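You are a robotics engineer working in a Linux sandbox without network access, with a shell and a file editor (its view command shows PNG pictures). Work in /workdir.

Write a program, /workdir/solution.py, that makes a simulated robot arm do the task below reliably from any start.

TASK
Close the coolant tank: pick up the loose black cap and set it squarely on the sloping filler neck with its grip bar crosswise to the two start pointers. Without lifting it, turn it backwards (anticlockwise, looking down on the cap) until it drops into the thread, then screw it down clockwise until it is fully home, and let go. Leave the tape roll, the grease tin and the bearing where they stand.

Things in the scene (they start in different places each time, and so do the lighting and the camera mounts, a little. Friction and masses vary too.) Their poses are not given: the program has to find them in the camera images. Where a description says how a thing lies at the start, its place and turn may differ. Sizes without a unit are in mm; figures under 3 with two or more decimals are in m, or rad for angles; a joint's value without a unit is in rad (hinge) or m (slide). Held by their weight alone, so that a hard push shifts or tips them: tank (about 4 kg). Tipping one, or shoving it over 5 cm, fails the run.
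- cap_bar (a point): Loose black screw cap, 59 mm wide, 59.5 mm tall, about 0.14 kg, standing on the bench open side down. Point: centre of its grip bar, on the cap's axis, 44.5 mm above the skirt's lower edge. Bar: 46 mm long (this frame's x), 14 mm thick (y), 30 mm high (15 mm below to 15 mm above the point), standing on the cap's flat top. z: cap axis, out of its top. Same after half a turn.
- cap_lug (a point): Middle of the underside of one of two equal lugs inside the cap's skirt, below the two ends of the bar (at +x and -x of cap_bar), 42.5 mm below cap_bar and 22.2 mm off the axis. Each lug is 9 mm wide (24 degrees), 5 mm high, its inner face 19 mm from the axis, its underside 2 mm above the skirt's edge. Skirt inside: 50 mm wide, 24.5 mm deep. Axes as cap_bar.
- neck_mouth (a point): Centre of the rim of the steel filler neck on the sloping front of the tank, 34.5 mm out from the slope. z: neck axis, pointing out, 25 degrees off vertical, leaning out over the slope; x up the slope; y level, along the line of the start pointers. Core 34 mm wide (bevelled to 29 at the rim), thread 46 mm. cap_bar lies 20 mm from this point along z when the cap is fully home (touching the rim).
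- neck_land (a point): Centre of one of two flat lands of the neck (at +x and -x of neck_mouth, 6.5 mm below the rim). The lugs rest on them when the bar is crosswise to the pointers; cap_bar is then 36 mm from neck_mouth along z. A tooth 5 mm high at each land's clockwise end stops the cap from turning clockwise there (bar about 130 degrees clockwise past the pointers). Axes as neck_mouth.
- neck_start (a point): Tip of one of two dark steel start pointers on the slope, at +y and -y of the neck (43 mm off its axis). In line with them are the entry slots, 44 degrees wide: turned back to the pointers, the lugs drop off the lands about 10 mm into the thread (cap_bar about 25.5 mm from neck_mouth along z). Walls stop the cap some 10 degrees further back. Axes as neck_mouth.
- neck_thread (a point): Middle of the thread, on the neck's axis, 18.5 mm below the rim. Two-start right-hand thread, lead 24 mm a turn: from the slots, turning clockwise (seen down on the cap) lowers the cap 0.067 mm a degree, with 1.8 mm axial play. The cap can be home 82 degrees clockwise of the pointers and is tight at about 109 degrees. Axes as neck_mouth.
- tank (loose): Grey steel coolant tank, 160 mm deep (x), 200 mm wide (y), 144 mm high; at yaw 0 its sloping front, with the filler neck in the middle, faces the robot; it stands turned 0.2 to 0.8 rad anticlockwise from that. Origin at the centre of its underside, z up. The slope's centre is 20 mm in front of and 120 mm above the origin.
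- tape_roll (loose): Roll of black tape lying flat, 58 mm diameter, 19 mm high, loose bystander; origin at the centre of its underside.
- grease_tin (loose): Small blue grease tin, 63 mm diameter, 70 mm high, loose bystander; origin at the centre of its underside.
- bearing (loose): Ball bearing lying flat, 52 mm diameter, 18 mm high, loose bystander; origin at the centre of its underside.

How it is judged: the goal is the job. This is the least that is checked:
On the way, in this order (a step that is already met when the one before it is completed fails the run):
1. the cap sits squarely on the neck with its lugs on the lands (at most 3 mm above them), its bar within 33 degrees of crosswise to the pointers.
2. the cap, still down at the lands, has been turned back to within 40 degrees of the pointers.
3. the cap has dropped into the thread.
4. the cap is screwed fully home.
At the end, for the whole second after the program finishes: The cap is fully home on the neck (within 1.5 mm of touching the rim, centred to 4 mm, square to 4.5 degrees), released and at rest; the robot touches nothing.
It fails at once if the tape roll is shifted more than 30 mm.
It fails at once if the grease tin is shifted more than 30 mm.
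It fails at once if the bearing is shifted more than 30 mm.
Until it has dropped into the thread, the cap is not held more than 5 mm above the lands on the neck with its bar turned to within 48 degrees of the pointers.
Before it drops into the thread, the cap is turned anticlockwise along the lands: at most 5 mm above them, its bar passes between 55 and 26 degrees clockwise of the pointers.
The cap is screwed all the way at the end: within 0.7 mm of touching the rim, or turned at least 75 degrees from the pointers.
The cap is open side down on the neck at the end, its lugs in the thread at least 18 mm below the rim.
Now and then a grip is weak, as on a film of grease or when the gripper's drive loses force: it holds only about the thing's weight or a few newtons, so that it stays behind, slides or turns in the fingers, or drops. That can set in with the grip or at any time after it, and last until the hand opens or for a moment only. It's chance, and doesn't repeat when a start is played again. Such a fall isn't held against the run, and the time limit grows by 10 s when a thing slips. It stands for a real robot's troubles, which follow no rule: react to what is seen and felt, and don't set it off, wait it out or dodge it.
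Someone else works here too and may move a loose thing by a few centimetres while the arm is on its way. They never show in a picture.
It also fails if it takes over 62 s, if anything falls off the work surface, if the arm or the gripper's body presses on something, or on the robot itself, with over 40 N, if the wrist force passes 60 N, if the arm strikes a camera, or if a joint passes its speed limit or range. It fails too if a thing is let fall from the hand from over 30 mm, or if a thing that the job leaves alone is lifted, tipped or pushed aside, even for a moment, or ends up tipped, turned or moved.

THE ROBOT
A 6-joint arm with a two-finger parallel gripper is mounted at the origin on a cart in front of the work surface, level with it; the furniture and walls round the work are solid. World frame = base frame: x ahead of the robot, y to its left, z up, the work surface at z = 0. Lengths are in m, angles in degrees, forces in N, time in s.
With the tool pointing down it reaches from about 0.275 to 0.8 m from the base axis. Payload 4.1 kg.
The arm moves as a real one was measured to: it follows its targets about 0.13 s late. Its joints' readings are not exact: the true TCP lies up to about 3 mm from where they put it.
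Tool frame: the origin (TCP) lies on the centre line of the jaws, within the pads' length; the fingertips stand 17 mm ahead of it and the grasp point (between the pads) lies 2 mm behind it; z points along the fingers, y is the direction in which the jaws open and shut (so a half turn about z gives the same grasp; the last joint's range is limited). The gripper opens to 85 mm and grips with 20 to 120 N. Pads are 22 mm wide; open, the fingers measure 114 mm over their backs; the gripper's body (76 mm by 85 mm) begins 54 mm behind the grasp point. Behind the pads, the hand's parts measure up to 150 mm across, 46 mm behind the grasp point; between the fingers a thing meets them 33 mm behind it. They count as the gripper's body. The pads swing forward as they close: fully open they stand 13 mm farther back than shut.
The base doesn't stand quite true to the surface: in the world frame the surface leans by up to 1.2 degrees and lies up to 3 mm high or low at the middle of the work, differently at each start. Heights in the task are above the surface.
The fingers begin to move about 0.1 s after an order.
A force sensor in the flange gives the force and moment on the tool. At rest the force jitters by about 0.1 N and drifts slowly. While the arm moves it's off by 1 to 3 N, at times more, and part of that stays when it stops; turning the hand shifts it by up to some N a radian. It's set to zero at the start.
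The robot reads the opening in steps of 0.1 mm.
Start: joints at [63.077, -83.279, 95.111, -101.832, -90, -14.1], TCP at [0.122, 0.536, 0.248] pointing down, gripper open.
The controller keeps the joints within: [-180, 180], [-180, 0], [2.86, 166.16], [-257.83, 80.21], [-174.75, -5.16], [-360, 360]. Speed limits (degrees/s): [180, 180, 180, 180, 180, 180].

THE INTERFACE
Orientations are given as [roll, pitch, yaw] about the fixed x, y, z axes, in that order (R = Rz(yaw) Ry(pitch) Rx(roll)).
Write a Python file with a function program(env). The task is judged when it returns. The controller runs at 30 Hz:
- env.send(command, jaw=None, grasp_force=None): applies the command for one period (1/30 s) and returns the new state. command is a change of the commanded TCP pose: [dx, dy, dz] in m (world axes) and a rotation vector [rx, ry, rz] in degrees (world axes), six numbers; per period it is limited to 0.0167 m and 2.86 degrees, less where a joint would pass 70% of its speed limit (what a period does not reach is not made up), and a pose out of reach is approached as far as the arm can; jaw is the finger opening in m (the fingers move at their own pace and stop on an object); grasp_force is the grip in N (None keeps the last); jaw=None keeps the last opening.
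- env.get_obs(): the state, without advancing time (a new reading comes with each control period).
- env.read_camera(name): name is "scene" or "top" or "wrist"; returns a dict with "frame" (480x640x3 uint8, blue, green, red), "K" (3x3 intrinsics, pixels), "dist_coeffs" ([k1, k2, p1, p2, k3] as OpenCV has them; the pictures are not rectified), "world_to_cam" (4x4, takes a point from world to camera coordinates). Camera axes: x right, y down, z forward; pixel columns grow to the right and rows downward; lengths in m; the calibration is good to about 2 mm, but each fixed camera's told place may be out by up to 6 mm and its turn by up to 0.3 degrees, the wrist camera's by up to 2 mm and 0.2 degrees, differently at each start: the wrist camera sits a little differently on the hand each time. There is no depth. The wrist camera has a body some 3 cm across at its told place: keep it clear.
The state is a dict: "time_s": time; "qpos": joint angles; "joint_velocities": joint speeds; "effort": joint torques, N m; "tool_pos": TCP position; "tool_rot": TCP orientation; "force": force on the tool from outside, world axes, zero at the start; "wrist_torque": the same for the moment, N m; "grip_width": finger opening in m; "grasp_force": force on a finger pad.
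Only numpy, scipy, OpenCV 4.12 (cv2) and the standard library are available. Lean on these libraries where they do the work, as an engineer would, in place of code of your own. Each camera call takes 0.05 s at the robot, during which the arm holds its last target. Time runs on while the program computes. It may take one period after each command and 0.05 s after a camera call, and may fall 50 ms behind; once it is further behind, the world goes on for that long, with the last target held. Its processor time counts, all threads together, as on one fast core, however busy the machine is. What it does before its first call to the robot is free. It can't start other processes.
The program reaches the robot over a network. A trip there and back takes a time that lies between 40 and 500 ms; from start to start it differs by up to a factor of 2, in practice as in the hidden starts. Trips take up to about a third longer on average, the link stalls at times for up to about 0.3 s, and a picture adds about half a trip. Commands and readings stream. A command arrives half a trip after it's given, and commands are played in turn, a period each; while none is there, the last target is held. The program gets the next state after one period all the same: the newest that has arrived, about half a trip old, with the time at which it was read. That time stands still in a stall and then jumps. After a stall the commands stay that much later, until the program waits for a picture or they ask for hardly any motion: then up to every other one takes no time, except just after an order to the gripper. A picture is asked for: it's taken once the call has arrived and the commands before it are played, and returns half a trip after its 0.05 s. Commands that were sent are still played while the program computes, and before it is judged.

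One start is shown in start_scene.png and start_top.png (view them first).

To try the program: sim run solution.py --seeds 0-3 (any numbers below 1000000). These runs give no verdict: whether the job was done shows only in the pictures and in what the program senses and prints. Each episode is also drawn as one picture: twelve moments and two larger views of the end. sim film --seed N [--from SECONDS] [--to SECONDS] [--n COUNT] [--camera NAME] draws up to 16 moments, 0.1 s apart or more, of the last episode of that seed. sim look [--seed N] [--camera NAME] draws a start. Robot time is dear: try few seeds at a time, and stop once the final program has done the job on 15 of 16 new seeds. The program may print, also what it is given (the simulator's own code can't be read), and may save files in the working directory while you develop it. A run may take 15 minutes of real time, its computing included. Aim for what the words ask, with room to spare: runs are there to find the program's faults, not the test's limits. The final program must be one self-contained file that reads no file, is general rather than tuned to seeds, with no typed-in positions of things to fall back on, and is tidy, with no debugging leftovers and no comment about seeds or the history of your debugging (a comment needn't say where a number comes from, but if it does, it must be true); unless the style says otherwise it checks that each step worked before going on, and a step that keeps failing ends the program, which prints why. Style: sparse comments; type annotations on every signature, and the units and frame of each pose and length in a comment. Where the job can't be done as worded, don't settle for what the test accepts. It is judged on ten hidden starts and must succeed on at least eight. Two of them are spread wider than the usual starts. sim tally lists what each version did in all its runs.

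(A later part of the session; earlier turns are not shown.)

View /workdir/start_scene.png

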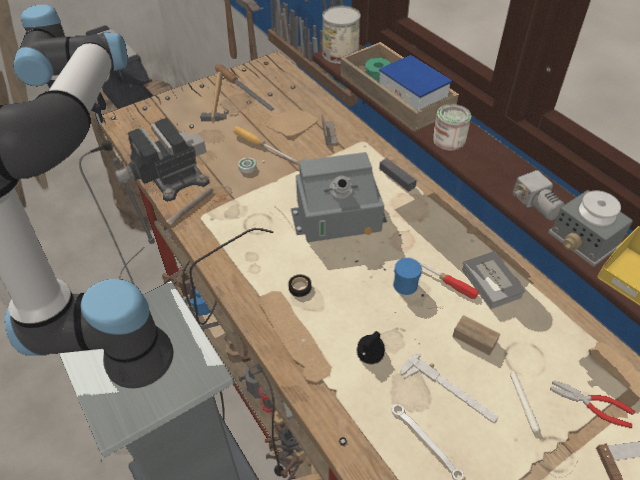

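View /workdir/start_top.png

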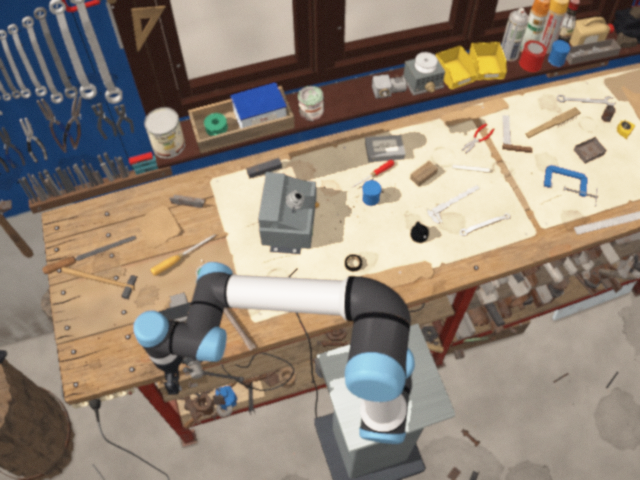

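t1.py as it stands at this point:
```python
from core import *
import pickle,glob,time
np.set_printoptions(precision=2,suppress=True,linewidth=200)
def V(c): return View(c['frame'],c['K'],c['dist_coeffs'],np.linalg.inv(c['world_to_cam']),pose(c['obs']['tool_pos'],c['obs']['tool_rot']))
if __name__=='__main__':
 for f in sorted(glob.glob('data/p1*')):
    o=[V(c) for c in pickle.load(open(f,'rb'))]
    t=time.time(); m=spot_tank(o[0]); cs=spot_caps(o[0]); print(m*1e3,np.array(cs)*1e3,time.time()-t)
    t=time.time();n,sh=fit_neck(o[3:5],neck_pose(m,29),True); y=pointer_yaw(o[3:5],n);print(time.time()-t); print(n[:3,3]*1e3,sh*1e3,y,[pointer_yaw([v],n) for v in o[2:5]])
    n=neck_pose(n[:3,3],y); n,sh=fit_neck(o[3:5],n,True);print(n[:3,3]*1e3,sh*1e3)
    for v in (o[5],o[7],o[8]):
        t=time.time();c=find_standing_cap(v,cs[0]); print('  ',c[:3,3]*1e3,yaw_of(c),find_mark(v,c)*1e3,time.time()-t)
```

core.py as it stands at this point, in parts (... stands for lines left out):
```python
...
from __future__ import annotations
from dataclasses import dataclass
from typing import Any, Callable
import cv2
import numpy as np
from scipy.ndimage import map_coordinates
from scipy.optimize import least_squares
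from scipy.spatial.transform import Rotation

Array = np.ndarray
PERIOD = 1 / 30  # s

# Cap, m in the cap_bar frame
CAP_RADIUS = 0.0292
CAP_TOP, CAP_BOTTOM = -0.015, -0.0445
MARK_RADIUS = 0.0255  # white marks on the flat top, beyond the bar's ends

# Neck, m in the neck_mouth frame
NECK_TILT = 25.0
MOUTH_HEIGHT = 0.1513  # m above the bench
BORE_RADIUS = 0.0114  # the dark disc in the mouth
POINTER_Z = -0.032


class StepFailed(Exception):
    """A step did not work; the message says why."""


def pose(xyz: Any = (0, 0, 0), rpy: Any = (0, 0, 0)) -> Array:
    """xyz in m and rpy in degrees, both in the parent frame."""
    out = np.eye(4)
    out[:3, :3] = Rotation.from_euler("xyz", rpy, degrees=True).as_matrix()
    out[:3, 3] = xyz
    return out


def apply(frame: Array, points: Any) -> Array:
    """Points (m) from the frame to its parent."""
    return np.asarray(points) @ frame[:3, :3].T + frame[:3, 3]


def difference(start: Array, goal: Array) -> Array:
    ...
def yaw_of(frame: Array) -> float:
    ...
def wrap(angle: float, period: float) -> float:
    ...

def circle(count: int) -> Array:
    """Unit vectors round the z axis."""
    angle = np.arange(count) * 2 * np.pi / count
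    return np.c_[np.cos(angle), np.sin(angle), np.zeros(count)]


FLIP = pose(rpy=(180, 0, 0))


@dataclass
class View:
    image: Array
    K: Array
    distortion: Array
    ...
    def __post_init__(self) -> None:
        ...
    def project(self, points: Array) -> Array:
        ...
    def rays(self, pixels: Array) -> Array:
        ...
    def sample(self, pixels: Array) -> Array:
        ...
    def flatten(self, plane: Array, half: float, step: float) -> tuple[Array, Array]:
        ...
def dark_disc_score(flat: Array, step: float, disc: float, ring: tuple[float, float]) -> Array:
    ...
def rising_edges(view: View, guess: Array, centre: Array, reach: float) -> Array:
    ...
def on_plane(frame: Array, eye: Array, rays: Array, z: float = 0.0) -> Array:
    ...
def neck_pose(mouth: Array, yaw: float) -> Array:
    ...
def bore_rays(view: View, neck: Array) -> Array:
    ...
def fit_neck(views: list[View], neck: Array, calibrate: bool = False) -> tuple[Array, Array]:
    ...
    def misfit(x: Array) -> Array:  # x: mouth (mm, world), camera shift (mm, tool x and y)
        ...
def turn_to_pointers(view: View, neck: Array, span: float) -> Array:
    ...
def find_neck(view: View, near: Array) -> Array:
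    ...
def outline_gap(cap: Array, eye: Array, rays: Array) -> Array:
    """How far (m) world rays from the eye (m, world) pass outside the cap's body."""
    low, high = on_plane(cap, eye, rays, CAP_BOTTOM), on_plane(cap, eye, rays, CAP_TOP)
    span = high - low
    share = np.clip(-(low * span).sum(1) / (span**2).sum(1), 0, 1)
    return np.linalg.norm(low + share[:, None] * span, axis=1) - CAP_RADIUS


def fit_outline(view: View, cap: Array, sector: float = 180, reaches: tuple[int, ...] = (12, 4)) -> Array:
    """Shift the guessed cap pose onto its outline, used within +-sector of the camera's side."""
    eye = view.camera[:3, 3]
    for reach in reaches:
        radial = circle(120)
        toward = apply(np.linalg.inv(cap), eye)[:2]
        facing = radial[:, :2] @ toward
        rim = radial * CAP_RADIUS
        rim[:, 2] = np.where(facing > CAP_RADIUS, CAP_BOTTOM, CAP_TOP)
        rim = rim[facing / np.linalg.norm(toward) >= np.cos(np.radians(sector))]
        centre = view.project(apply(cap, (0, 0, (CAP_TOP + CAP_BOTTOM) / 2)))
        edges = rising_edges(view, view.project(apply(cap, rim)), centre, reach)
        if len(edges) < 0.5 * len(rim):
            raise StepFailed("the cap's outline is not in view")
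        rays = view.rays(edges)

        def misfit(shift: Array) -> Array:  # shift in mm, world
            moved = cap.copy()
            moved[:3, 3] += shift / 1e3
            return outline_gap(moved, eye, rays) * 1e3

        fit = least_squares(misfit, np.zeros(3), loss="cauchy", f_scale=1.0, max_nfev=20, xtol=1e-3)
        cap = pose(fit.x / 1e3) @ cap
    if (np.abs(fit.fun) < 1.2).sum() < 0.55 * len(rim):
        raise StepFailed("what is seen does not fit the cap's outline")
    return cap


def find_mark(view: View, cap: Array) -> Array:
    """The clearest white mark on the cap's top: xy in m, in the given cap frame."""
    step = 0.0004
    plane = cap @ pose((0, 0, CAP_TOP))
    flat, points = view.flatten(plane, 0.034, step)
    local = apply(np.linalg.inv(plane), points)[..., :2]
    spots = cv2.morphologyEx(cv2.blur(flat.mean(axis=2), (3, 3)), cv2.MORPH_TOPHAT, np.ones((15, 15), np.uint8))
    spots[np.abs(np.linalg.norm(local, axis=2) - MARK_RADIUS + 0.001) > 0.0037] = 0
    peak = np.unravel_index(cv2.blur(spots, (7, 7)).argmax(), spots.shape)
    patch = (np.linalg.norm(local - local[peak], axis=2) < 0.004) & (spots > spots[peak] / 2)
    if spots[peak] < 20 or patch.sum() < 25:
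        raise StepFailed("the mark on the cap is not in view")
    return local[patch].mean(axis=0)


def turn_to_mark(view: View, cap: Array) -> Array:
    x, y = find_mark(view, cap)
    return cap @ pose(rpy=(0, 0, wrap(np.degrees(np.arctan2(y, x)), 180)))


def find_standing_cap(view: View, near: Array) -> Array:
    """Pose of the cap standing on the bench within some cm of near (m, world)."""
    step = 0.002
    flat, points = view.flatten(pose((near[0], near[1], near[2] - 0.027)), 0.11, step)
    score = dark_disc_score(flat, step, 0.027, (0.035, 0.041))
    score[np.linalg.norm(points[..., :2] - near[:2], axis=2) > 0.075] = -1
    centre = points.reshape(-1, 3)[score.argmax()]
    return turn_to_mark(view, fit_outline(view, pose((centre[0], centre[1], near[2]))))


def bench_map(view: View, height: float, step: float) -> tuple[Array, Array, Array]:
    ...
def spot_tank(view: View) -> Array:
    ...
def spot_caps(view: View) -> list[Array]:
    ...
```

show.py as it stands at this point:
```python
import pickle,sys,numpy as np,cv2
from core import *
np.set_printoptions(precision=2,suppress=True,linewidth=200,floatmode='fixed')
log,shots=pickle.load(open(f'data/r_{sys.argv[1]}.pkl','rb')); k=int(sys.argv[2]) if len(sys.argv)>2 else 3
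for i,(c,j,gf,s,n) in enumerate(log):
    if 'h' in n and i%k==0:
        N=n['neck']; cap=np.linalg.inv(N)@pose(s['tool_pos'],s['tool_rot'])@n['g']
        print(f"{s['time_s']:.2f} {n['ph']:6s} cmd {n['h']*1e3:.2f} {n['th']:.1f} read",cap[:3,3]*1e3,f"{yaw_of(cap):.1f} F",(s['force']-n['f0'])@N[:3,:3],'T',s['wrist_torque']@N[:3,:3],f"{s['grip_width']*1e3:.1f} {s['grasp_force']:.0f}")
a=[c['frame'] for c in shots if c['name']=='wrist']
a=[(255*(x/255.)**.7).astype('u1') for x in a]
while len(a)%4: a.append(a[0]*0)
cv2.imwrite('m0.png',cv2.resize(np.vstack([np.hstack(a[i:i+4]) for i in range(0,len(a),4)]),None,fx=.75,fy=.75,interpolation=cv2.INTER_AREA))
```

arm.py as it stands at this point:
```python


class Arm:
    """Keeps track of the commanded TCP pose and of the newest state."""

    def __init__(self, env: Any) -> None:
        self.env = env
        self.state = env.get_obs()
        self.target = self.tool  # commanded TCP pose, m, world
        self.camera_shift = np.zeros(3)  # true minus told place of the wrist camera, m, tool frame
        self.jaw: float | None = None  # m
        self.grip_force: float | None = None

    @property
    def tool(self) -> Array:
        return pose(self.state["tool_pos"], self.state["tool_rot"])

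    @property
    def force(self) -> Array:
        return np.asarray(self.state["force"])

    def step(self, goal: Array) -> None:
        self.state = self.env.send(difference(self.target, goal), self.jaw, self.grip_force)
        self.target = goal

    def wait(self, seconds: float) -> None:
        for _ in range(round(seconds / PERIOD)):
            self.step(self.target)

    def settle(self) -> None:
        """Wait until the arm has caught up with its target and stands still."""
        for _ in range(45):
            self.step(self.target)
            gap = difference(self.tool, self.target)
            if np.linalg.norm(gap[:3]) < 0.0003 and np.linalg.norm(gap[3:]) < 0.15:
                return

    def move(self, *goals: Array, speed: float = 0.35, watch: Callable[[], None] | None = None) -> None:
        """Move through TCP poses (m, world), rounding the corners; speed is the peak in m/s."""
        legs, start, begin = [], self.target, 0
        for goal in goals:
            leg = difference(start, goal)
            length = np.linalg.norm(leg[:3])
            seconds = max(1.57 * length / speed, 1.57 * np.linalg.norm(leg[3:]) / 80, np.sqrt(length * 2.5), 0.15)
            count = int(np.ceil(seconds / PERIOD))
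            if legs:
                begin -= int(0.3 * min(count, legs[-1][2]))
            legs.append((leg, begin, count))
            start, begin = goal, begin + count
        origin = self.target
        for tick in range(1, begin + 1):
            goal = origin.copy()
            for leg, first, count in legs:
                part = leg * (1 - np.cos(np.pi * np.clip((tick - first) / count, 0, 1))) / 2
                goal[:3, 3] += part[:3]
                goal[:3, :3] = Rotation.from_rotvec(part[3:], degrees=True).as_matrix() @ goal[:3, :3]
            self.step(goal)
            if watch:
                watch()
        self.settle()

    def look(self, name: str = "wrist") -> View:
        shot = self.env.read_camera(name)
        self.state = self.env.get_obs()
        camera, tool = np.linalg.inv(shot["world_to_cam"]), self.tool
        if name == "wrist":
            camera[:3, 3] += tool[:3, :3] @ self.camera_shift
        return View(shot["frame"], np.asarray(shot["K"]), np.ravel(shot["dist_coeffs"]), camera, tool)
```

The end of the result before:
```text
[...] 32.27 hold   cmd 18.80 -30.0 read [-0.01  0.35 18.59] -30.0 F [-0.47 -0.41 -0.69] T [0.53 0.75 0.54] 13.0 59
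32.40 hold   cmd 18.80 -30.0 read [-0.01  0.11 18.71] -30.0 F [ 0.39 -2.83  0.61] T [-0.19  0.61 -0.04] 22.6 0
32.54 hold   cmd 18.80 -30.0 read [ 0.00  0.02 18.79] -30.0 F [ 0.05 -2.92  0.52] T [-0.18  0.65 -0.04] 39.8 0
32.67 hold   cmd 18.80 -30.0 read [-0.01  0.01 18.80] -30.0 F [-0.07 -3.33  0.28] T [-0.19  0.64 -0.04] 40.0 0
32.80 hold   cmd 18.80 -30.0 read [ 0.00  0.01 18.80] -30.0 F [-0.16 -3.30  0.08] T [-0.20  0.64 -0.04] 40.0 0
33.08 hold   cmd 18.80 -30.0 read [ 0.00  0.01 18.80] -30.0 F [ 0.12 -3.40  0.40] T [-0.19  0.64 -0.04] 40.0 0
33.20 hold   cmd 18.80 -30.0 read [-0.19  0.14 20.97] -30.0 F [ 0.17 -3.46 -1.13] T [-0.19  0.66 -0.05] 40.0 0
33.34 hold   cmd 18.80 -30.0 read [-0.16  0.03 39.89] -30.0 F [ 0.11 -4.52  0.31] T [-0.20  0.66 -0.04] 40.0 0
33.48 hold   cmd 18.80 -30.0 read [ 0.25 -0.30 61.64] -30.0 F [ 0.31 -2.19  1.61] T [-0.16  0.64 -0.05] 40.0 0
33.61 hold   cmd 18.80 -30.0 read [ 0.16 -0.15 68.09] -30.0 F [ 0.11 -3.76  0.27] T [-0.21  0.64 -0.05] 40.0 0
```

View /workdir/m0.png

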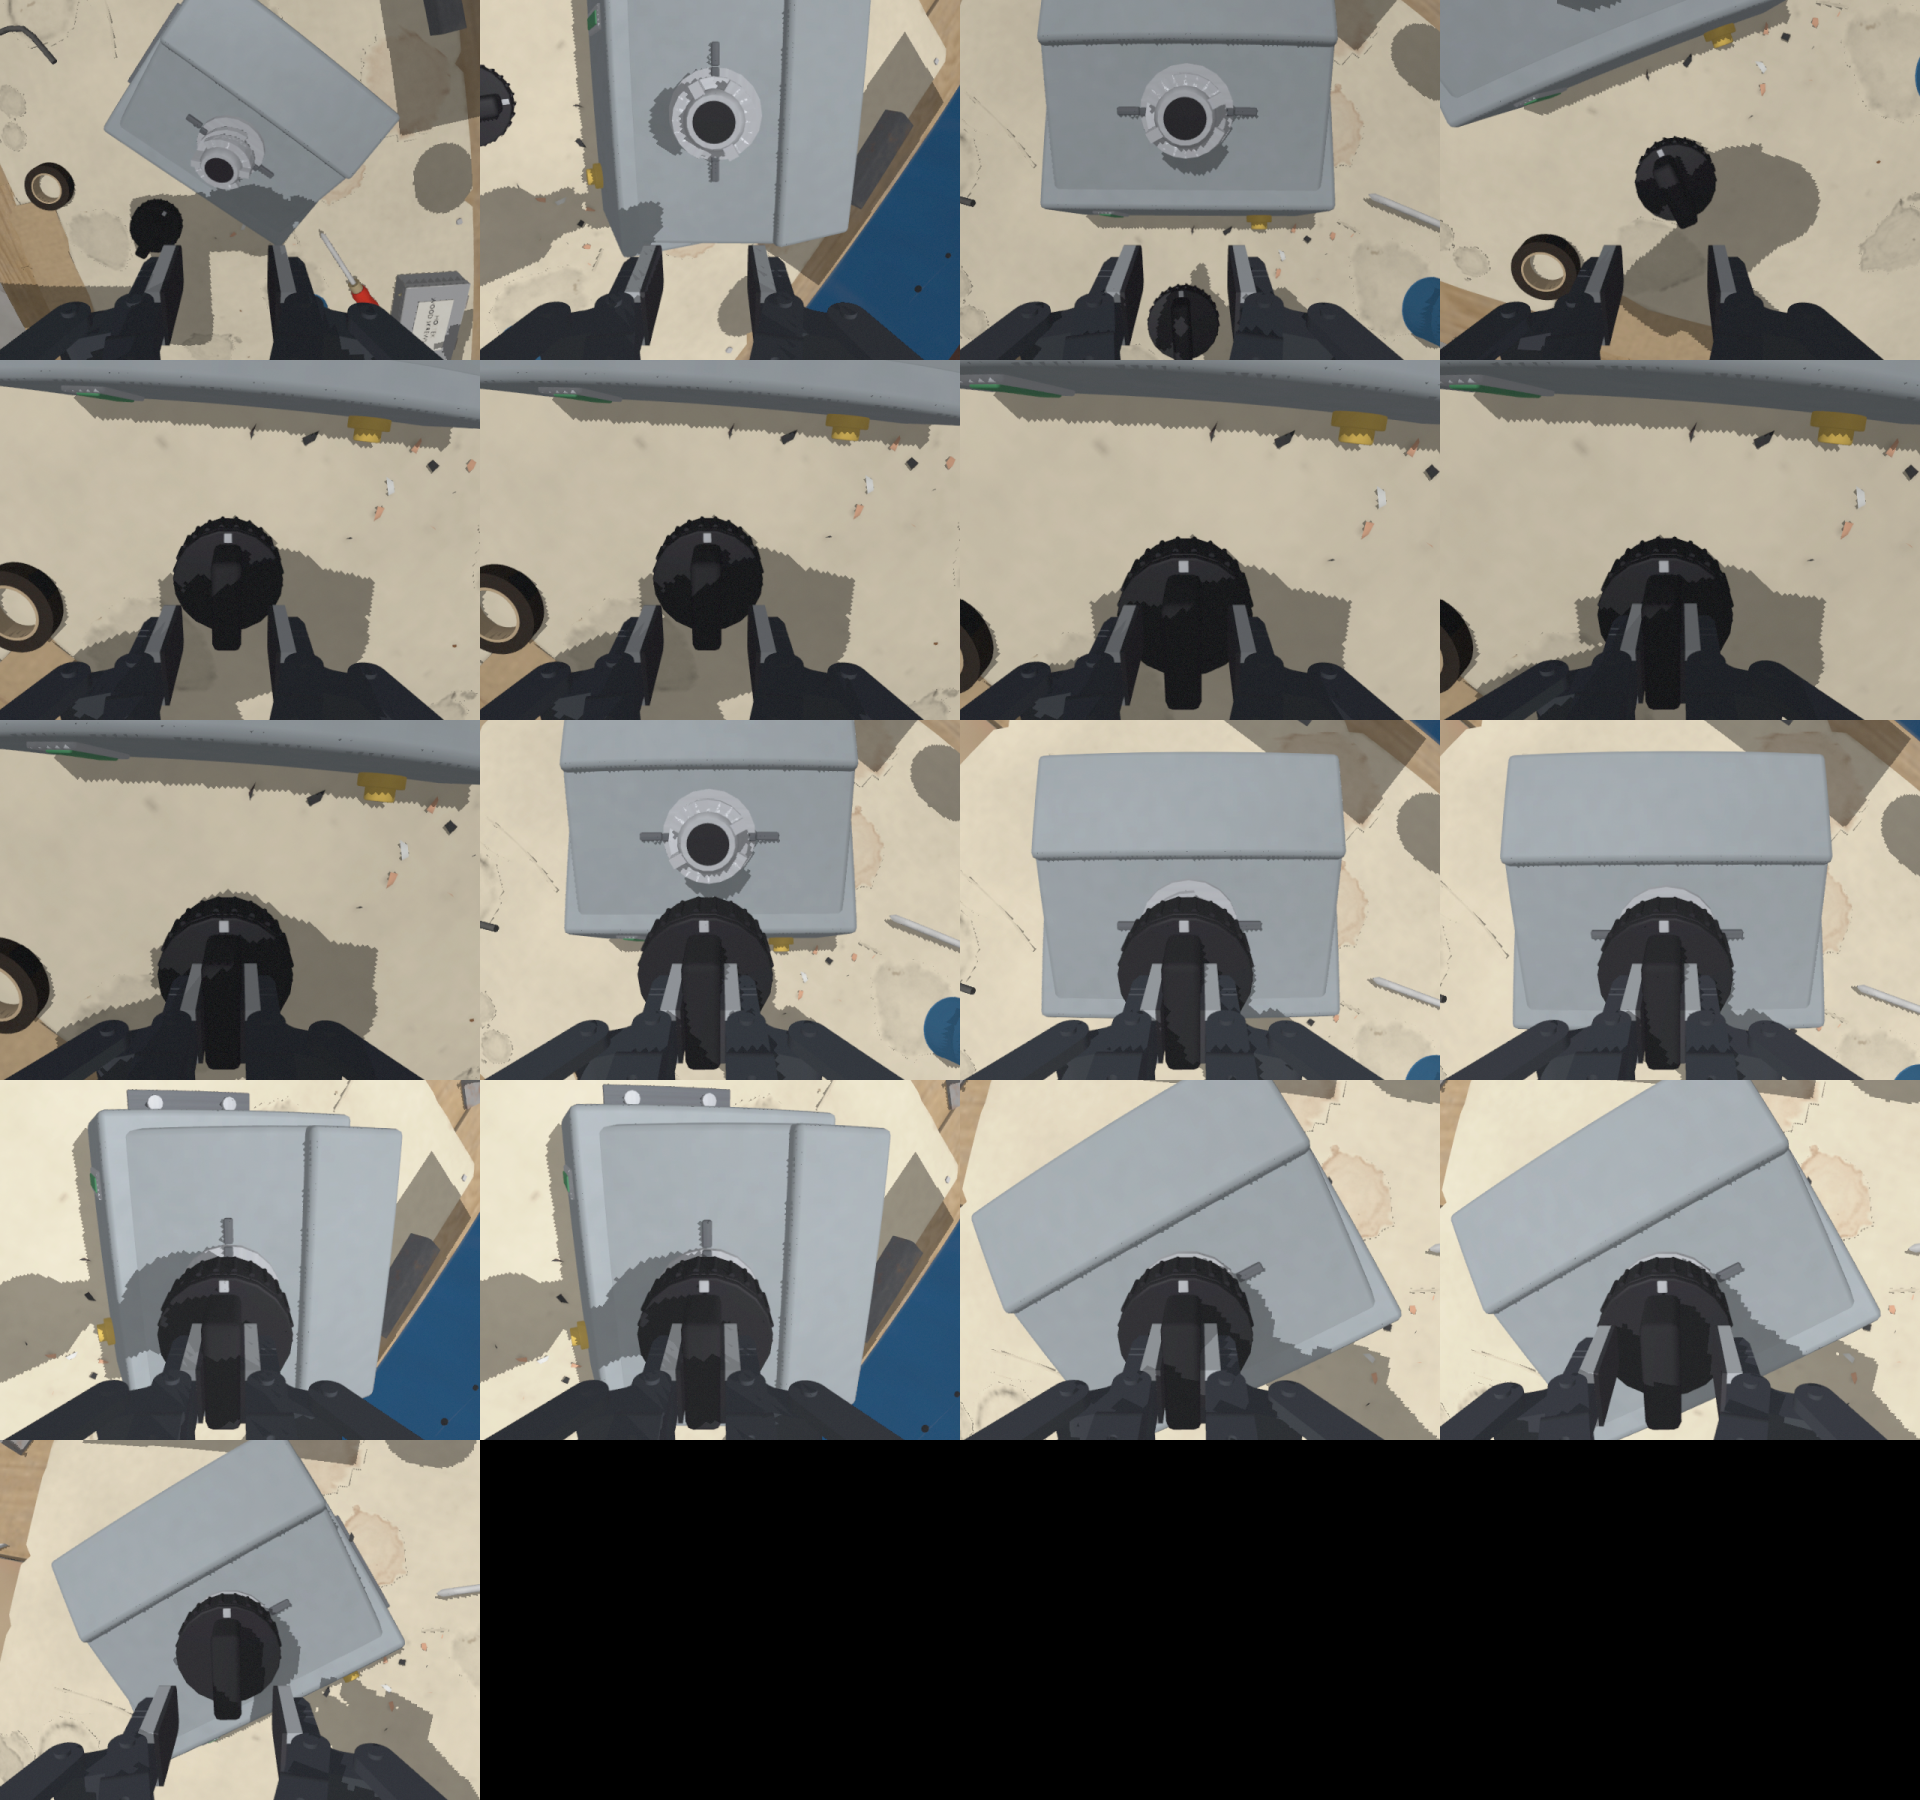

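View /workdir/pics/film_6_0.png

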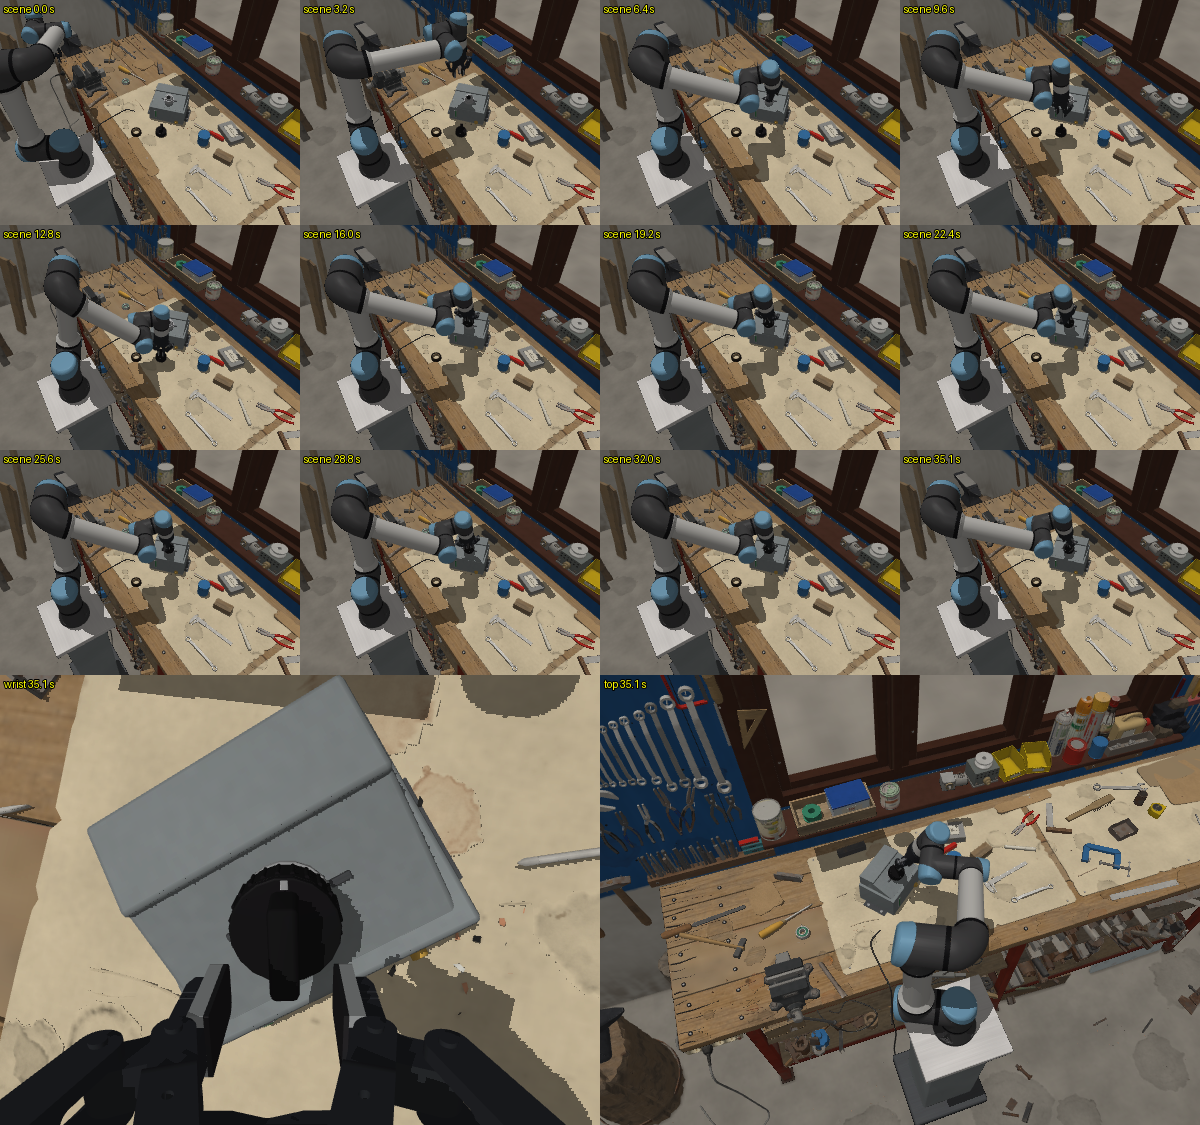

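```bash
cd /workdir; python3 - <<'E'
s=open('core.py').read()
a=s.index("def fit_outline"); b=s.index("def find_mark")
s=s[:a]+'''def fit_outline(view: View, cap: Array, sector: float = 180, reaches: tuple[int, ...] = (12, 4),
                mark: Array | None = None) -> Array:
    """Shift the guessed cap pose onto its outline, used within +-sector of the camera's side.

    Given the mark's point (m, world), the cap's pitch about the bar's y axis is fitted too.
    """
    eye = view.camera[:3, 3]
    for reach in reaches:
        radial = circle(120)
        toward = apply(np.linalg.inv(cap), eye)[:2]
        facing = radial[:, :2] @ toward
        rim = radial * CAP_RADIUS
        rim[:, 2] = np.where(facing > CAP_RADIUS, CAP_BOTTOM, CAP_TOP)
        rim = rim[facing / np.linalg.norm(toward) >= np.cos(np.radians(sector))]
        centre = view.project(apply(cap, (0, 0, (CAP_TOP + CAP_BOTTOM) / 2)))
        edges = rising_edges(view, view.project(apply(cap, rim)), centre, reach)
        if len(edges) < 0.5 * len(rim):
            raise StepFailed("the cap's outline is not in view")
        rays = view.rays(edges)

        def misfit(x: Array) -> Array:  # x: shift (mm, cap frame) and pitch
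            moved = cap @ pose(x[:3] / 1e3, (0, x[3], 0))
            if mark is None:
                lean = x[3]
            else:
                lean = (abs(on_plane(moved, eye, (mark - eye)[None], CAP_TOP)[0, 0]) - MARK_RADIUS) * 1e3
            return np.r_[outline_gap(moved, eye, rays) * 1e3, np.full(20, lean)]

        fit = least_squares(misfit, np.zeros(4), loss="cauchy", f_scale=1.0, max_nfev=20, xtol=1e-3)
        cap = cap @ pose(fit.x[:3] / 1e3, (0, fit.x[3], 0))
    if (np.abs(fit.fun[:len(rays)]) < 1.2).sum() < 0.6 * len(rim):
        raise StepFailed("what is seen does not fit the cap's outline")
    return cap


'''+s[b:]
s=s.replace('''def find_standing_cap(''','''def fit_held_cap(view: View, cap: Array) -> Array:
    """Pose of the cap between the fingers, which hide its far side, from a guessed pose."""
    cap = fit_outline(view, cap, 115, (16, 6))
    mark = apply(cap, np.r_[find_mark(view, cap), CAP_TOP])
    return fit_outline(view, cap, 115, (4,), mark)


def find_standing_cap(''')
s=s.replace("MARK_RADIUS = 0.0255","MARK_RADIUS = 0.0253")
open('core.py','w').write(s)
E
cat > t2.py <<'E'
from t1 import *
import sys
log,shots=pickle.load(open(f'data/r_{sys.argv[1]}.pkl','rb'))
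W=[V(c) for c in shots if c['name']=='wrist']
for v in W[7:15]:
  for d in (0,.008):
    t=time.time()
    try:
        c=fit_held_cap(v,v.tool@FLIP@pose((0,0,-.0045-d))); g=np.linalg.inv(v.tool@FLIP)@c
        print(g[:3,3]*1e3,Rotation.from_matrix(g[:3,:3]).as_euler('xyz',degrees=True),time.time()-t)
    except StepFailed as e: print(e)
E
python3 t2.py 1223
```

```text
[-2.1   0.5  -4.07] [-0.    0.03 -0.  ] 0.017488956451416016
[-2.11  0.5  -4.08] [-0.    0.02  0.  ] 0.016048192977905273
[-2.14  0.46 -4.08] [-0.   -0.56  0.  ] 0.014702320098876953
[-2.14  0.46 -4.08] [-0.   -0.56  0.  ] 0.016234397888183594
[-1.92  0.43 -3.87] [-0.   -0.18 -0.  ] 0.014464616775512695
[-1.91  0.43 -3.87] [-0.   -0.16 -0.  ] 0.016474485397338867
[-1.87  0.38 -3.76] [-0.   -0.19  0.  ] 0.013864994049072266
[-1.87  0.38 -3.75] [ 0.   -0.19  0.  ] 0.015256404876708984
[-1.95  0.43 -3.72] [-0.   -0.14 -0.  ] 0.013846874237060547
[-1.95  0.43 -3.72] [-0.   -0.13 -0.  ] 0.01574397087097168
[-2.09  0.54 -4.05] [ 0.   -0.49  0.  ] 0.014021635055541992
[-2.08  0.54 -4.05] [-0.   -0.47 -0.  ] 0.016541004180908203
[-2.    0.55 -3.93] [-0.   -0.51  0.  ] 0.014198064804077148
[-2.02  0.55 -3.93] [-0.   -0.54  0.  ] 0.016132354736328125
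[-2.03  0.41 -4.02] [ 0.   -0.32 -0.  ] 0.013343334197998047
[-2.03  0.4  -4.02] [ 0.   -0.33 -0.  ] 0.015617609024047852
```

```bash
cd /workdir; python3 - <<'E'
s=open('core.py').read()
s=s.replace("np.full(20, lean)]","np.full(20, lean)]  # weighs as 20 edges")
s=s.replace('''POINTER_Z = -0.032
''','''POINTER_Z = -0.032

# The cap on the neck: height of cap_bar along the neck's z (m) and its turn about z from crosswise
LAND_HEIGHT, SLOT_HEIGHT, HOME_HEIGHT = 0.036, 0.0255, 0.020
POINTER_TURN, HOME_TURN, TIGHT_TURN = 90.0, 8.0, -19.0
LEAD = 0.024 / 360  # m a degree

GRIP_HEIGHT = 0.0045  # m, TCP above cap_bar: the fingertips just clear the cap's top
JAW_OPEN = 0.036  # m
GRIP_FORCE = 60.0
PRESS_FORCE = 4.0  # keeps the lugs on the lands and on the thread
TIGHT_TORQUE = 0.35  # N m
TRAVEL_HEIGHT = 0.25  # m, world z of the TCP at which a held cap clears the tank
''')
open('core.py','w').write(s)
s=open('arm.py').read()
s=s.replace('''        self.jaw: float | None = None  # m
        self.grip_force: float | None = None
''','''        self.jaw = JAW_OPEN  # m
''').replace("self.jaw, self.grip_force","self.jaw, GRIP_FORCE")
s=s.replace('''    def step(self''','''    @property
    def holding(self) -> bool:
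        """Whether the fingers squeeze something as thick as the bar."""
        return 0.0115 < self.state["grip_width"] < 0.0155 and self.state["grasp_force"] > GRIP_FORCE / 2

    def step(self''')
s=s.replace(''', watch: Callable[[], None] | None = None) -> None:''',''') -> None:''')
s=s.replace('''        origin = self.target
''','''        origin, unloaded = self.target, self.force
''')
s=s.replace('''            if watch:
                watch()
        self.settle()
''','''            if np.linalg.norm(self.force - unloaded) > 25:
                self.back_off()
                raise StepFailed("the hand ran into something")
        self.settle()

    def back_off(self) -> None:
        """Take the target back to where the hand really is."""
        gap = difference(self.target, self.tool)
        count = int(max(np.linalg.norm(gap[:3]) / 0.012, np.linalg.norm(gap[3:]) / 2)) + 1
        for _ in range(count):
            goal = pose(gap[:3] / count) @ self.target
            goal[:3, :3] = Rotation.from_rotvec(gap[3:] / count, degrees=True).as_matrix() @ goal[:3, :3]
            self.step(goal)
        self.wait(0.3)

    def touch(self, direction: Array, free: float, limit: float) -> bool:
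        """Feel along a world direction for up to limit (m), slowly beyond free (m); True on contact."""
        start, gone = self.target, 0.0
        samples = []
        for _ in range(4):
            self.step(start)
            samples.append(self.force)
        unloaded, waited = np.mean(samples, axis=0), 0
        while waited < 20:
            load = self.force - unloaded
            reached = (self.tool[:3, 3] - start[:3, 3]) @ direction
            if -load @ direction > PRESS_FORCE or np.linalg.norm(load) > 12:
                self.step(pose(direction * min(gone, reached + 0.0003)) @ start)
                self.wait(0.3)
                return True
            # The target's lead over the hand bounds the force, however late the readings come.
            speed, lead = (0.014, 0.0025) if gone < free else (0.006, 0.0012)
            ahead = max(gone, min(gone + speed * PERIOD, reached + lead, limit))
            gone, waited = ahead, 0 if ahead > gone + 1e-5 else waited + 1
            self.step(pose(direction * gone) @ start)
        return False

    def set_jaw(self, width: float) -> None:
        """Order an opening (m) and wait until the fingers have stopped."""
        self.jaw = width
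        self.wait(0.3)
        for _ in range(30):
            self.step(self.target)
            if abs(self.state["grip_width"] - width) < 0.001 or (width == 0 and self.holding):
                break
        self.wait(0.1)
''')
open('arm.py','w').write(s)
E
cat > job.py <<'E'


class Job:
    def __init__(self, env: Any) -> None:
        self.arm = Arm(env)
        self.neck = np.eye(4)  # neck_mouth pose, m, world
        self.grip = NOMINAL_GRIP  # cap_bar pose, m, tool frame
        self.pick_pose = np.eye(4)  # TCP pose at which the cap was gripped on the bench, m, world
        self.places: list[Array] = []  # where the cap may stand, m, world

    def report(self, text: str) -> None:
        print(f"{self.arm.state['time_s']:5.1f} s: {text}")

    def retry(self, name: str, step: Callable[[], None], remedy: Callable[[], None] | None = None,
              tries: int = 3) -> None:
        for attempt in range(tries):
            try:
                if attempt and remedy:
                    remedy()
                return step()
            except StepFailed as why:
                self.report(f"{name}: {why}")
        raise GaveUp(f"{name} failed {tries} times")

    def travel(self, goal: Array, clearance: float = 0.03) -> None:
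        """Go over the top of everything to a TCP pose (m, world), ending with a descent of clearance (m)."""
        start = self.arm.target
        rise = pose((0, 0, max(TRAVEL_HEIGHT - start[2, 3], 0))) @ start
        above = pose((0, 0, max(TRAVEL_HEIGHT - goal[2, 3], clearance))) @ goal
        self.arm.move(rise, above, goal)

    def look_pose(self, turn: float = 0.0, back: float = 0.05, height: float = 0.075) -> Array:
        """TCP pose (m, world) from which the bore shows past a held cap; back and height in m, neck frame."""
        return self.neck @ pose(rpy=(0, 0, turn)) @ pose((-back, 0, height)) @ FLIP

    def survey(self) -> None:
        """Find the neck; two views a quarter turn apart also show how the camera sits on the hand."""
        arm = self.arm
        scene = arm.look("scene")
        mouth, self.places = spot_tank(scene), spot_caps(scene)
        over = pose(mouth, (0, 0, yaw_of(arm.target))) @ pose((-0.04, 0, 0.15)) @ FLIP
        arm.move(pose((0, 0, 0.07)) @ arm.target, over)
        self.neck = find_neck(arm.look(), mouth)
        views = []
        for turn in (90, 0):
            arm.move(self.look_pose(turn))
            views.append(arm.look())
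        neck, shift = fit_neck(views, self.neck, calibrate=True)
        arm.camera_shift += shift
        self.neck = turn_to_pointers(arm.look(), neck, 15)
        self.report(f"neck at {np.round(self.neck[:3, 3], 4)}, yaw {yaw_of(self.neck):.1f}, shift {shift*1e3}")

    def facing(self, cap: Array) -> Array:
        """Of a standing cap's two like poses (m, world), the one that is better to grip."""
        def cost(choice: Array) -> float:
            camera_over_neck = np.linalg.norm((apply(choice, (0.08, 0, 0)) - self.neck[:3, 3])[:2]) < 0.07
            return abs(wrap(yaw_of(choice) - yaw_of(self.arm.target), 360)) + 360 * camera_over_neck
        return min(cap, cap @ pose(rpy=(0, 0, 180)), key=cost)

    def find_cap(self) -> Array:
        """Pose of the cap on the bench (m, world), seen from above."""
        arm = self.arm
        while self.places:
            place = self.places.pop(0)
            self.travel(pose(place + (0, 0, 0.12), (180, 0, yaw_of(self.neck) - 20)))
            try:
                return find_standing_cap(arm.look(), place)
            except StepFailed as why:
                self.report(f"no standing cap at {np.round(place[:2], 2)}: {why}")
        raise StepFailed("the cap is not to be seen standing on the bench")

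    def pick(self) -> None:
        arm = self.arm
        cap = self.find_cap()
        for _ in range(4):
            aim = self.facing(cap)
            arm.move(aim @ pose((0, 0, 0.045)) @ FLIP)
            self.places = [aim[:3, 3]]
            cap = self.facing(find_standing_cap(arm.look(), aim[:3, 3]))
            gap = difference(aim, cap)
            if np.linalg.norm(gap[:3]) < 0.004 and np.linalg.norm(gap[3:]) < 6:
                break
        else:
            raise StepFailed("the cap does not stay put")
        self.pick_pose = cap @ np.linalg.inv(NOMINAL_GRIP)
        arm.move(self.pick_pose, speed=0.1)
        self.close()
        arm.move(pose((0, 0, 0.015)) @ self.pick_pose)
        self.check_grip(arm.look())
        self.report("cap lifted")

    def close(self) -> None:
        self.arm.set_jaw(0)
        if not self.arm.holding:
            raise StepFailed("the fingers have no firm hold of the bar")
        self.grip = NOMINAL_GRIP
        self.measure_grip(self.arm.look())

    def measure_grip(self, view: View) -> None:
        self.grip = np.linalg.inv(view.tool) @ fit_held_cap(view, view.tool @ self.grip)
        self.report(f"grip {difference(NOMINAL_GRIP, self.grip)*[1e3,1e3,1e3,1,1,1]} {self.arm.state['grasp_force']:.0f}")

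    def check_grip(self, view: View) -> None:
        if not self.arm.holding:
            raise StepFailed("the grip has given way")
        before = self.grip
        self.measure_grip(view)
        slip = difference(before, self.grip)
        if np.linalg.norm(slip[:3]) > 0.002 or np.linalg.norm(slip[3:]) > 3:
            raise StepFailed("the cap has slipped in the fingers")

    def on_neck(self, height: float, turn: float) -> Array:
        """TCP pose (m, world) that holds the cap on the neck's axis at a height (m, neck frame) and turn."""
        return self.neck @ pose((0, 0, height), (0, 0, turn)) @ np.linalg.inv(self.grip)

    def cap_place(self, tool: Array) -> tuple[float, float]:
        """Height (m, neck frame) and turn of the held cap for a TCP pose (m, world)."""
        cap = np.linalg.inv(self.neck) @ tool @ self.grip
        return float(cap[2, 3]), yaw_of(cap)

    def sight_neck(self) -> None:
        """Measure the neck past the held cap, and follow it if the tank has been moved."""
        arm = self.arm
        for _ in range(4):
            view = arm.look()
            self.check_grip(view)
            try:
                neck, _ = fit_neck([view], self.neck)
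                moved = np.linalg.norm(neck[:3, 3] - self.neck[:3, 3])
                if moved < 0.003:
                    self.neck = turn_to_pointers(view, neck, 15)
                    return
                self.neck = find_neck(view, neck[:3, 3])
            except StepFailed as why:
                self.report(f"looking again from farther off: {why}")
                arm.move(self.look_pose(back=0.09, height=0.13))
                self.neck = find_neck(arm.look(), self.neck[:3, 3])
            arm.move(self.look_pose())
        raise StepFailed("the neck does not stay put")

    def seat(self) -> None:
        arm = self.arm
        self.travel(self.look_pose())
        self.sight_neck()
        arm.move(self.on_neck(LAND_HEIGHT + 0.027, 0), self.on_neck(LAND_HEIGHT + 0.016, 0))
        self.check_grip(arm.look())
        touched = arm.touch(-self.neck[:3, 2], 0.013, 0.022)
        self.measure_grip(arm.look())
        height, _ = self.cap_place(arm.tool)
        if not touched or abs(height - LAND_HEIGHT) > 0.003:
            raise StepFailed(f"the cap stopped {1e3 * (height - LAND_HEIGHT):.1f} mm off the lands")
        self.report(f"cap on the lands {height*1e3:.1f}")
        self.neck = self.neck @ pose((0, 0, height - LAND_HEIGHT))

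    def turn(self, goal: float, speed: float, floor: Callable[[float], float]) -> bool:
        """Turn the cap to goal, pressing lightly on what lies at floor(turn) (m, neck frame).

        Returns whether torque stopped it first.
        """
        arm, axis = self.arm, self.neck[:3, 2]
        height, turn = self.cap_place(arm.target)
        offset = height - floor(turn)  # m along the axis
        sign, rate, rested = np.sign(goal - turn), 0.0, 0
        while rested < 7:
            NOTE.update(h=floor(turn)+offset,th=turn,ph='turn',neck=self.neck,f0=arm.unloaded[:3],g=self.grip)
            load = arm.wrench - arm.unloaded
            if -sign * load[3:] @ axis > TIGHT_TORQUE:
                return True
            if np.linalg.norm(load[:3]) > 30:
                arm.back_off()
                raise StepFailed("the cap binds on the neck")
            offset = np.clip(offset + 1.2e-4 * (load[:3] @ axis - PRESS_FORCE) * PERIOD, -0.0012, 0.002)
            left = abs(goal - turn)
            if abs(turn - self.cap_place(arm.tool)[1]) < 0.3 * speed:
                rate = min(rate + 200 * PERIOD, speed, np.sqrt(400 * left))
                turn += sign * min(rate * PERIOD, left)
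            rested += left < 0.01
            arm.step(self.on_neck(floor(turn) + offset, turn))
        return False

    def start_thread(self) -> None:
        arm = self.arm
        for goal in (POINTER_TURN, POINTER_TURN + 6, POINTER_TURN - 6):
            self.turn(goal, 55, lambda turn: LAND_HEIGHT)
            arm.touch(-self.neck[:3, 2], 0.007, 0.014)
            self.measure_grip(arm.look())
            height, _ = self.cap_place(arm.tool)
            if height < SLOT_HEIGHT + 0.003:
                self.report(f"cap in the thread {height*1e3:.1f}")
                return
        raise StepFailed("the cap does not drop into the thread")

    def screw(self) -> None:
        arm = self.arm
        floor = lambda turn: max(SLOT_HEIGHT + LEAD * (turn - POINTER_TURN), HOME_HEIGHT)
        tight = self.cap_place(arm.target)[1] > TIGHT_TURN + 10 and self.turn(TIGHT_TURN + 10, 55, floor)
        tight = tight or self.turn(TIGHT_TURN - 25, 20, floor)
        arm.wait(0.2)
        self.measure_grip(arm.look())
        height, turn = self.cap_place(arm.tool)
        if not tight or turn > HOME_TURN - 10 or height > HOME_HEIGHT + 0.0015:
            raise StepFailed(f"the cap is not tight at {POINTER_TURN - turn:.0f} degrees")
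        self.report(f"cap tight at {POINTER_TURN - turn:.0f} degrees {height*1e3:.1f}")

    def let_go(self) -> Array:
        """Open, draw back along the neck's axis, and return the cap's pose (m, neck frame)."""
        arm = self.arm
        cap = arm.tool @ self.grip
        arm.set_jaw(JAW_OPEN)
        arm.move(pose(self.neck[:3, 2] * 0.045) @ arm.target)
        view = arm.look()
        return np.linalg.inv(self.neck) @ turn_to_mark(view, fit_outline(view, cap))

    def run(self) -> None:
        self.retry("survey", self.survey)
        self.pick()
        self.seat()
        self.start_thread()
        self.screw()
        cap = self.let_go()
        self.report(f"done {cap[:3,3]*1e3} {yaw_of(cap):.1f}")


def program(env: Any) -> None:
    try:
        Job(env).run()
    except (StepFailed, GaveUp) as why:
        print(f"stopped: {why}")
        a=Arm(env); a.jaw=None; a.look(); a.wait(1); a.look(); a.look('scene')
E
python3 - <<'E'
s=open('/workdir/core.py').read()
s=s.replace('''def pose(xyz''','''class GaveUp(Exception):
    """A step keeps failing."""


def pose(xyz''',1)
s=s.replace('''FLIP = pose(rpy=(180, 0, 0))
''','''FLIP = pose(rpy=(180, 0, 0))  # turns a frame with z out of the cap's top into the tool's
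NOMINAL_GRIP = FLIP @ pose((0, 0, -GRIP_HEIGHT))  # cap_bar pose, m, tool frame
''')
open('/workdir/core.py','w').write(s)
s=open('/workdir/arm.py').read()
s=s.replace('''        self.jaw = JAW_OPEN  # m
''','''        self.jaw = JAW_OPEN  # m
        self.unloaded = np.zeros(6)  # the wrench when last zeroed
''')
s=s.replace('''    def force(self) -> Array:
        return np.asarray(self.state["force"])
''','''    def wrench(self) -> Array:
        """Force (N) and moment (N m), world axes."""
        return np.r_[self.state["force"], self.state["wrist_torque"]]
''')
s=s.replace("origin, unloaded = self.target, self.force","origin, before = self.target, self.wrench").replace("np.linalg.norm(self.force - unloaded) > 25","np.linalg.norm((self.wrench - before)[:3]) > 25")
s=s.replace('''        start, gone = self.target, 0.0
        samples = []
        for _ in range(4):
            self.step(start)
            samples.append(self.force)
        unloaded, waited = np.mean(samples, axis=0), 0
''','''        start, gone, waited = self.target, 0.0, 0
        self.zero()
''').replace("load = self.force - unloaded","load = (self.wrench - self.unloaded)[:3]")
s=s.replace('''    def touch(self''','''    def zero(self) -> None:
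        samples = []
        for _ in range(4):
            self.step(self.target)
            samples.append(self.wrench)
        self.unloaded = np.mean(samples, axis=0)

    def touch(self''')
open('/workdir/arm.py','w').write(s)
E
cat core.py arm.py job.py rec.py > dev.py; sim run dev.py --seeds 1-6
```

```text
seed 1: ran (20.54 s)
  peaks (forces smoothed over 0.04 s; joint_speed as a share of its limit): {'wrist_N': 5.14, 'joint_speed': 0.48}
  printed:
    REC 1322
      8.7 s: neck at [0.58 0.05 0.15], yaw 73.0, shift [1.57 2.5  0.  ]
     13.4 s: grip [ 0.53  0.12 -0.45  0.   -0.76  0.  ] 59
     14.2 s: grip [ 0.8   0.17 -0.46  0.   -0.63  0.  ] 59
     14.2 s: cap lifted
     16.7 s: grip [ 0.84  0.13 -0.55  0.   -0.65  0.  ] 59
     17.6 s: grip [ 10.74   0.61   0.27   0.   -14.88   0.  ] 59
    stopped: the cap has slipped in the fingers
seed 2: ran (31.13 s)
  peaks (forces smoothed over 0.04 s; joint_speed as a share of its limit): {'wrist_N': 11.53, 'joint_speed': 0.5}; upsets: ['cap was moved 19 mm at 9.1 s']
  printed:
    REC 1324
      7.5 s: neck at [0.49 0.15 0.15], yaw 43.6, shift [2.36 0.6  0.  ]
     13.2 s: grip [-0.24  0.05  0.07  0.    0.1   0.  ] 62
     13.9 s: grip [-0.04  0.06 -0.    0.    0.37 -0.  ] 60
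     13.9 s: cap lifted
     16.6 s: grip [-0.14  0.07 -0.09  0.    0.52 -0.  ] 60
     17.6 s: grip [-0.22  0.07 -0.08  0.    0.64  0.  ] 60
     20.7 s: grip [-0.26  0.1  -0.03  0.    0.76  0.  ] 61
     20.7 s: cap on the lands 34.8
     24.8 s: grip [-0.28 -0.01 -0.04  0.    0.83 -0.  ] 62
     24.8 s: cap in the thread 25.9
     28.5 s: grip [-0.23  0.03 -0.18  0.    0.99 -0.  ] 61
     28.5 s: cap tight at 114 degrees 20.2
     29.8 s: done [ 0.05 -0.27 19.79] -23.8
seed 3: ran (32.22 s)
  peaks (forces smoothed over 0.04 s; joint_speed as a share of its limit): {'wrist_N': 11.02, 'joint_speed': 0.47}; upsets: ['cap was moved 25 mm at 7.1 s']
  printed:
    REC 1323
      8.4 s: neck at [0.6  0.02 0.15], yaw 60.9, shift [0.75 1.13 0.  ]
     14.2 s: grip [-0.19 -0.01 -0.53 -0.    0.03 -0.  ] 59
     14.9 s: grip [-0.15  0.04 -0.48  0.    0.51 -0.  ] 58
     14.9 s: cap lifted
     18.5 s: grip [-0.24  0.02 -0.69 -0.    0.68  0.  ] 58
     19.4 s: grip [-0.23  0.01 -0.83 -0.    0.71  0.  ] 58
     22.2 s: grip [-0.3   0.03 -0.64 -0.    0.77  0.  ] 59
     22.2 s: cap on the lands 35.0
     26.2 s: grip [-0.36 -0.06 -0.54  0.    0.9   0.  ] 59
     26.2 s: cap in the thread 25.7
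     29.6 s: grip [-0.05  0.34 -0.68  0.    1.09 -0.  ] 59
     29.6 s: cap tight at 112 degrees 20.0
     30.9 s: done [ 0.4  -1.57 20.32] -19.3
seed 4: ran (18.16 s)
  peaks (forces smoothed over 0.04 s; joint_speed as a share of its limit): {'wrist_N': 26.63, 'joint_speed': 0.5}
  printed:
    REC 1331
      8.0 s: neck at [0.56 0.03 0.15], yaw 43.2, shift [0.58 1.18 0.  ]
     14.9 s: grip [ 0.53 -0.07  1.45 -0.   -0.3  -0.  ] 69
    stopped: the hand ran into something
seed 5: ran (3.53 s)
  peaks (forces smoothed over 0.04 s; joint_speed as a share of its limit): {'wrist_N': 0.03, 'joint_speed': 0.0}
  printed:
    REC 1355
      0.1 s: survey: the tank is not in view
      0.5 s: survey: the tank is not in view
      0.7 s: survey: the tank is not in view
    stopped: survey failed 3 times
seed 6: ran (16.61 s)
  peaks (forces smoothed over 0.04 s; joint_speed as a share of its limit): {'wrist_N': 3.47, 'joint_speed': 0.5}
  printed:
    REC 1363
      8.5 s: neck at [0.6  0.02 0.15], yaw 53.1, shift [0.96 0.6  0.  ]
     13.1 s: grip [ 0.41  0.22 -0.76 -0.   -0.72  0.  ] 7
    stopped: the grip has given way
seed 1 drawn, picture: /workdir/pics/film_12_1.png
seed 2 drawn, picture: /workdir/pics/film_12_2.png
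seed 3 drawn, picture: /workdir/pics/film_12_3.png
seed 4 drawn, picture: /workdir/pics/film_12_4.png
seed 5 drawn, picture: /workdir/pics/film_12_5.png
seed 6 drawn, picture: /workdir/pics/film_12_6.png
6 run
```

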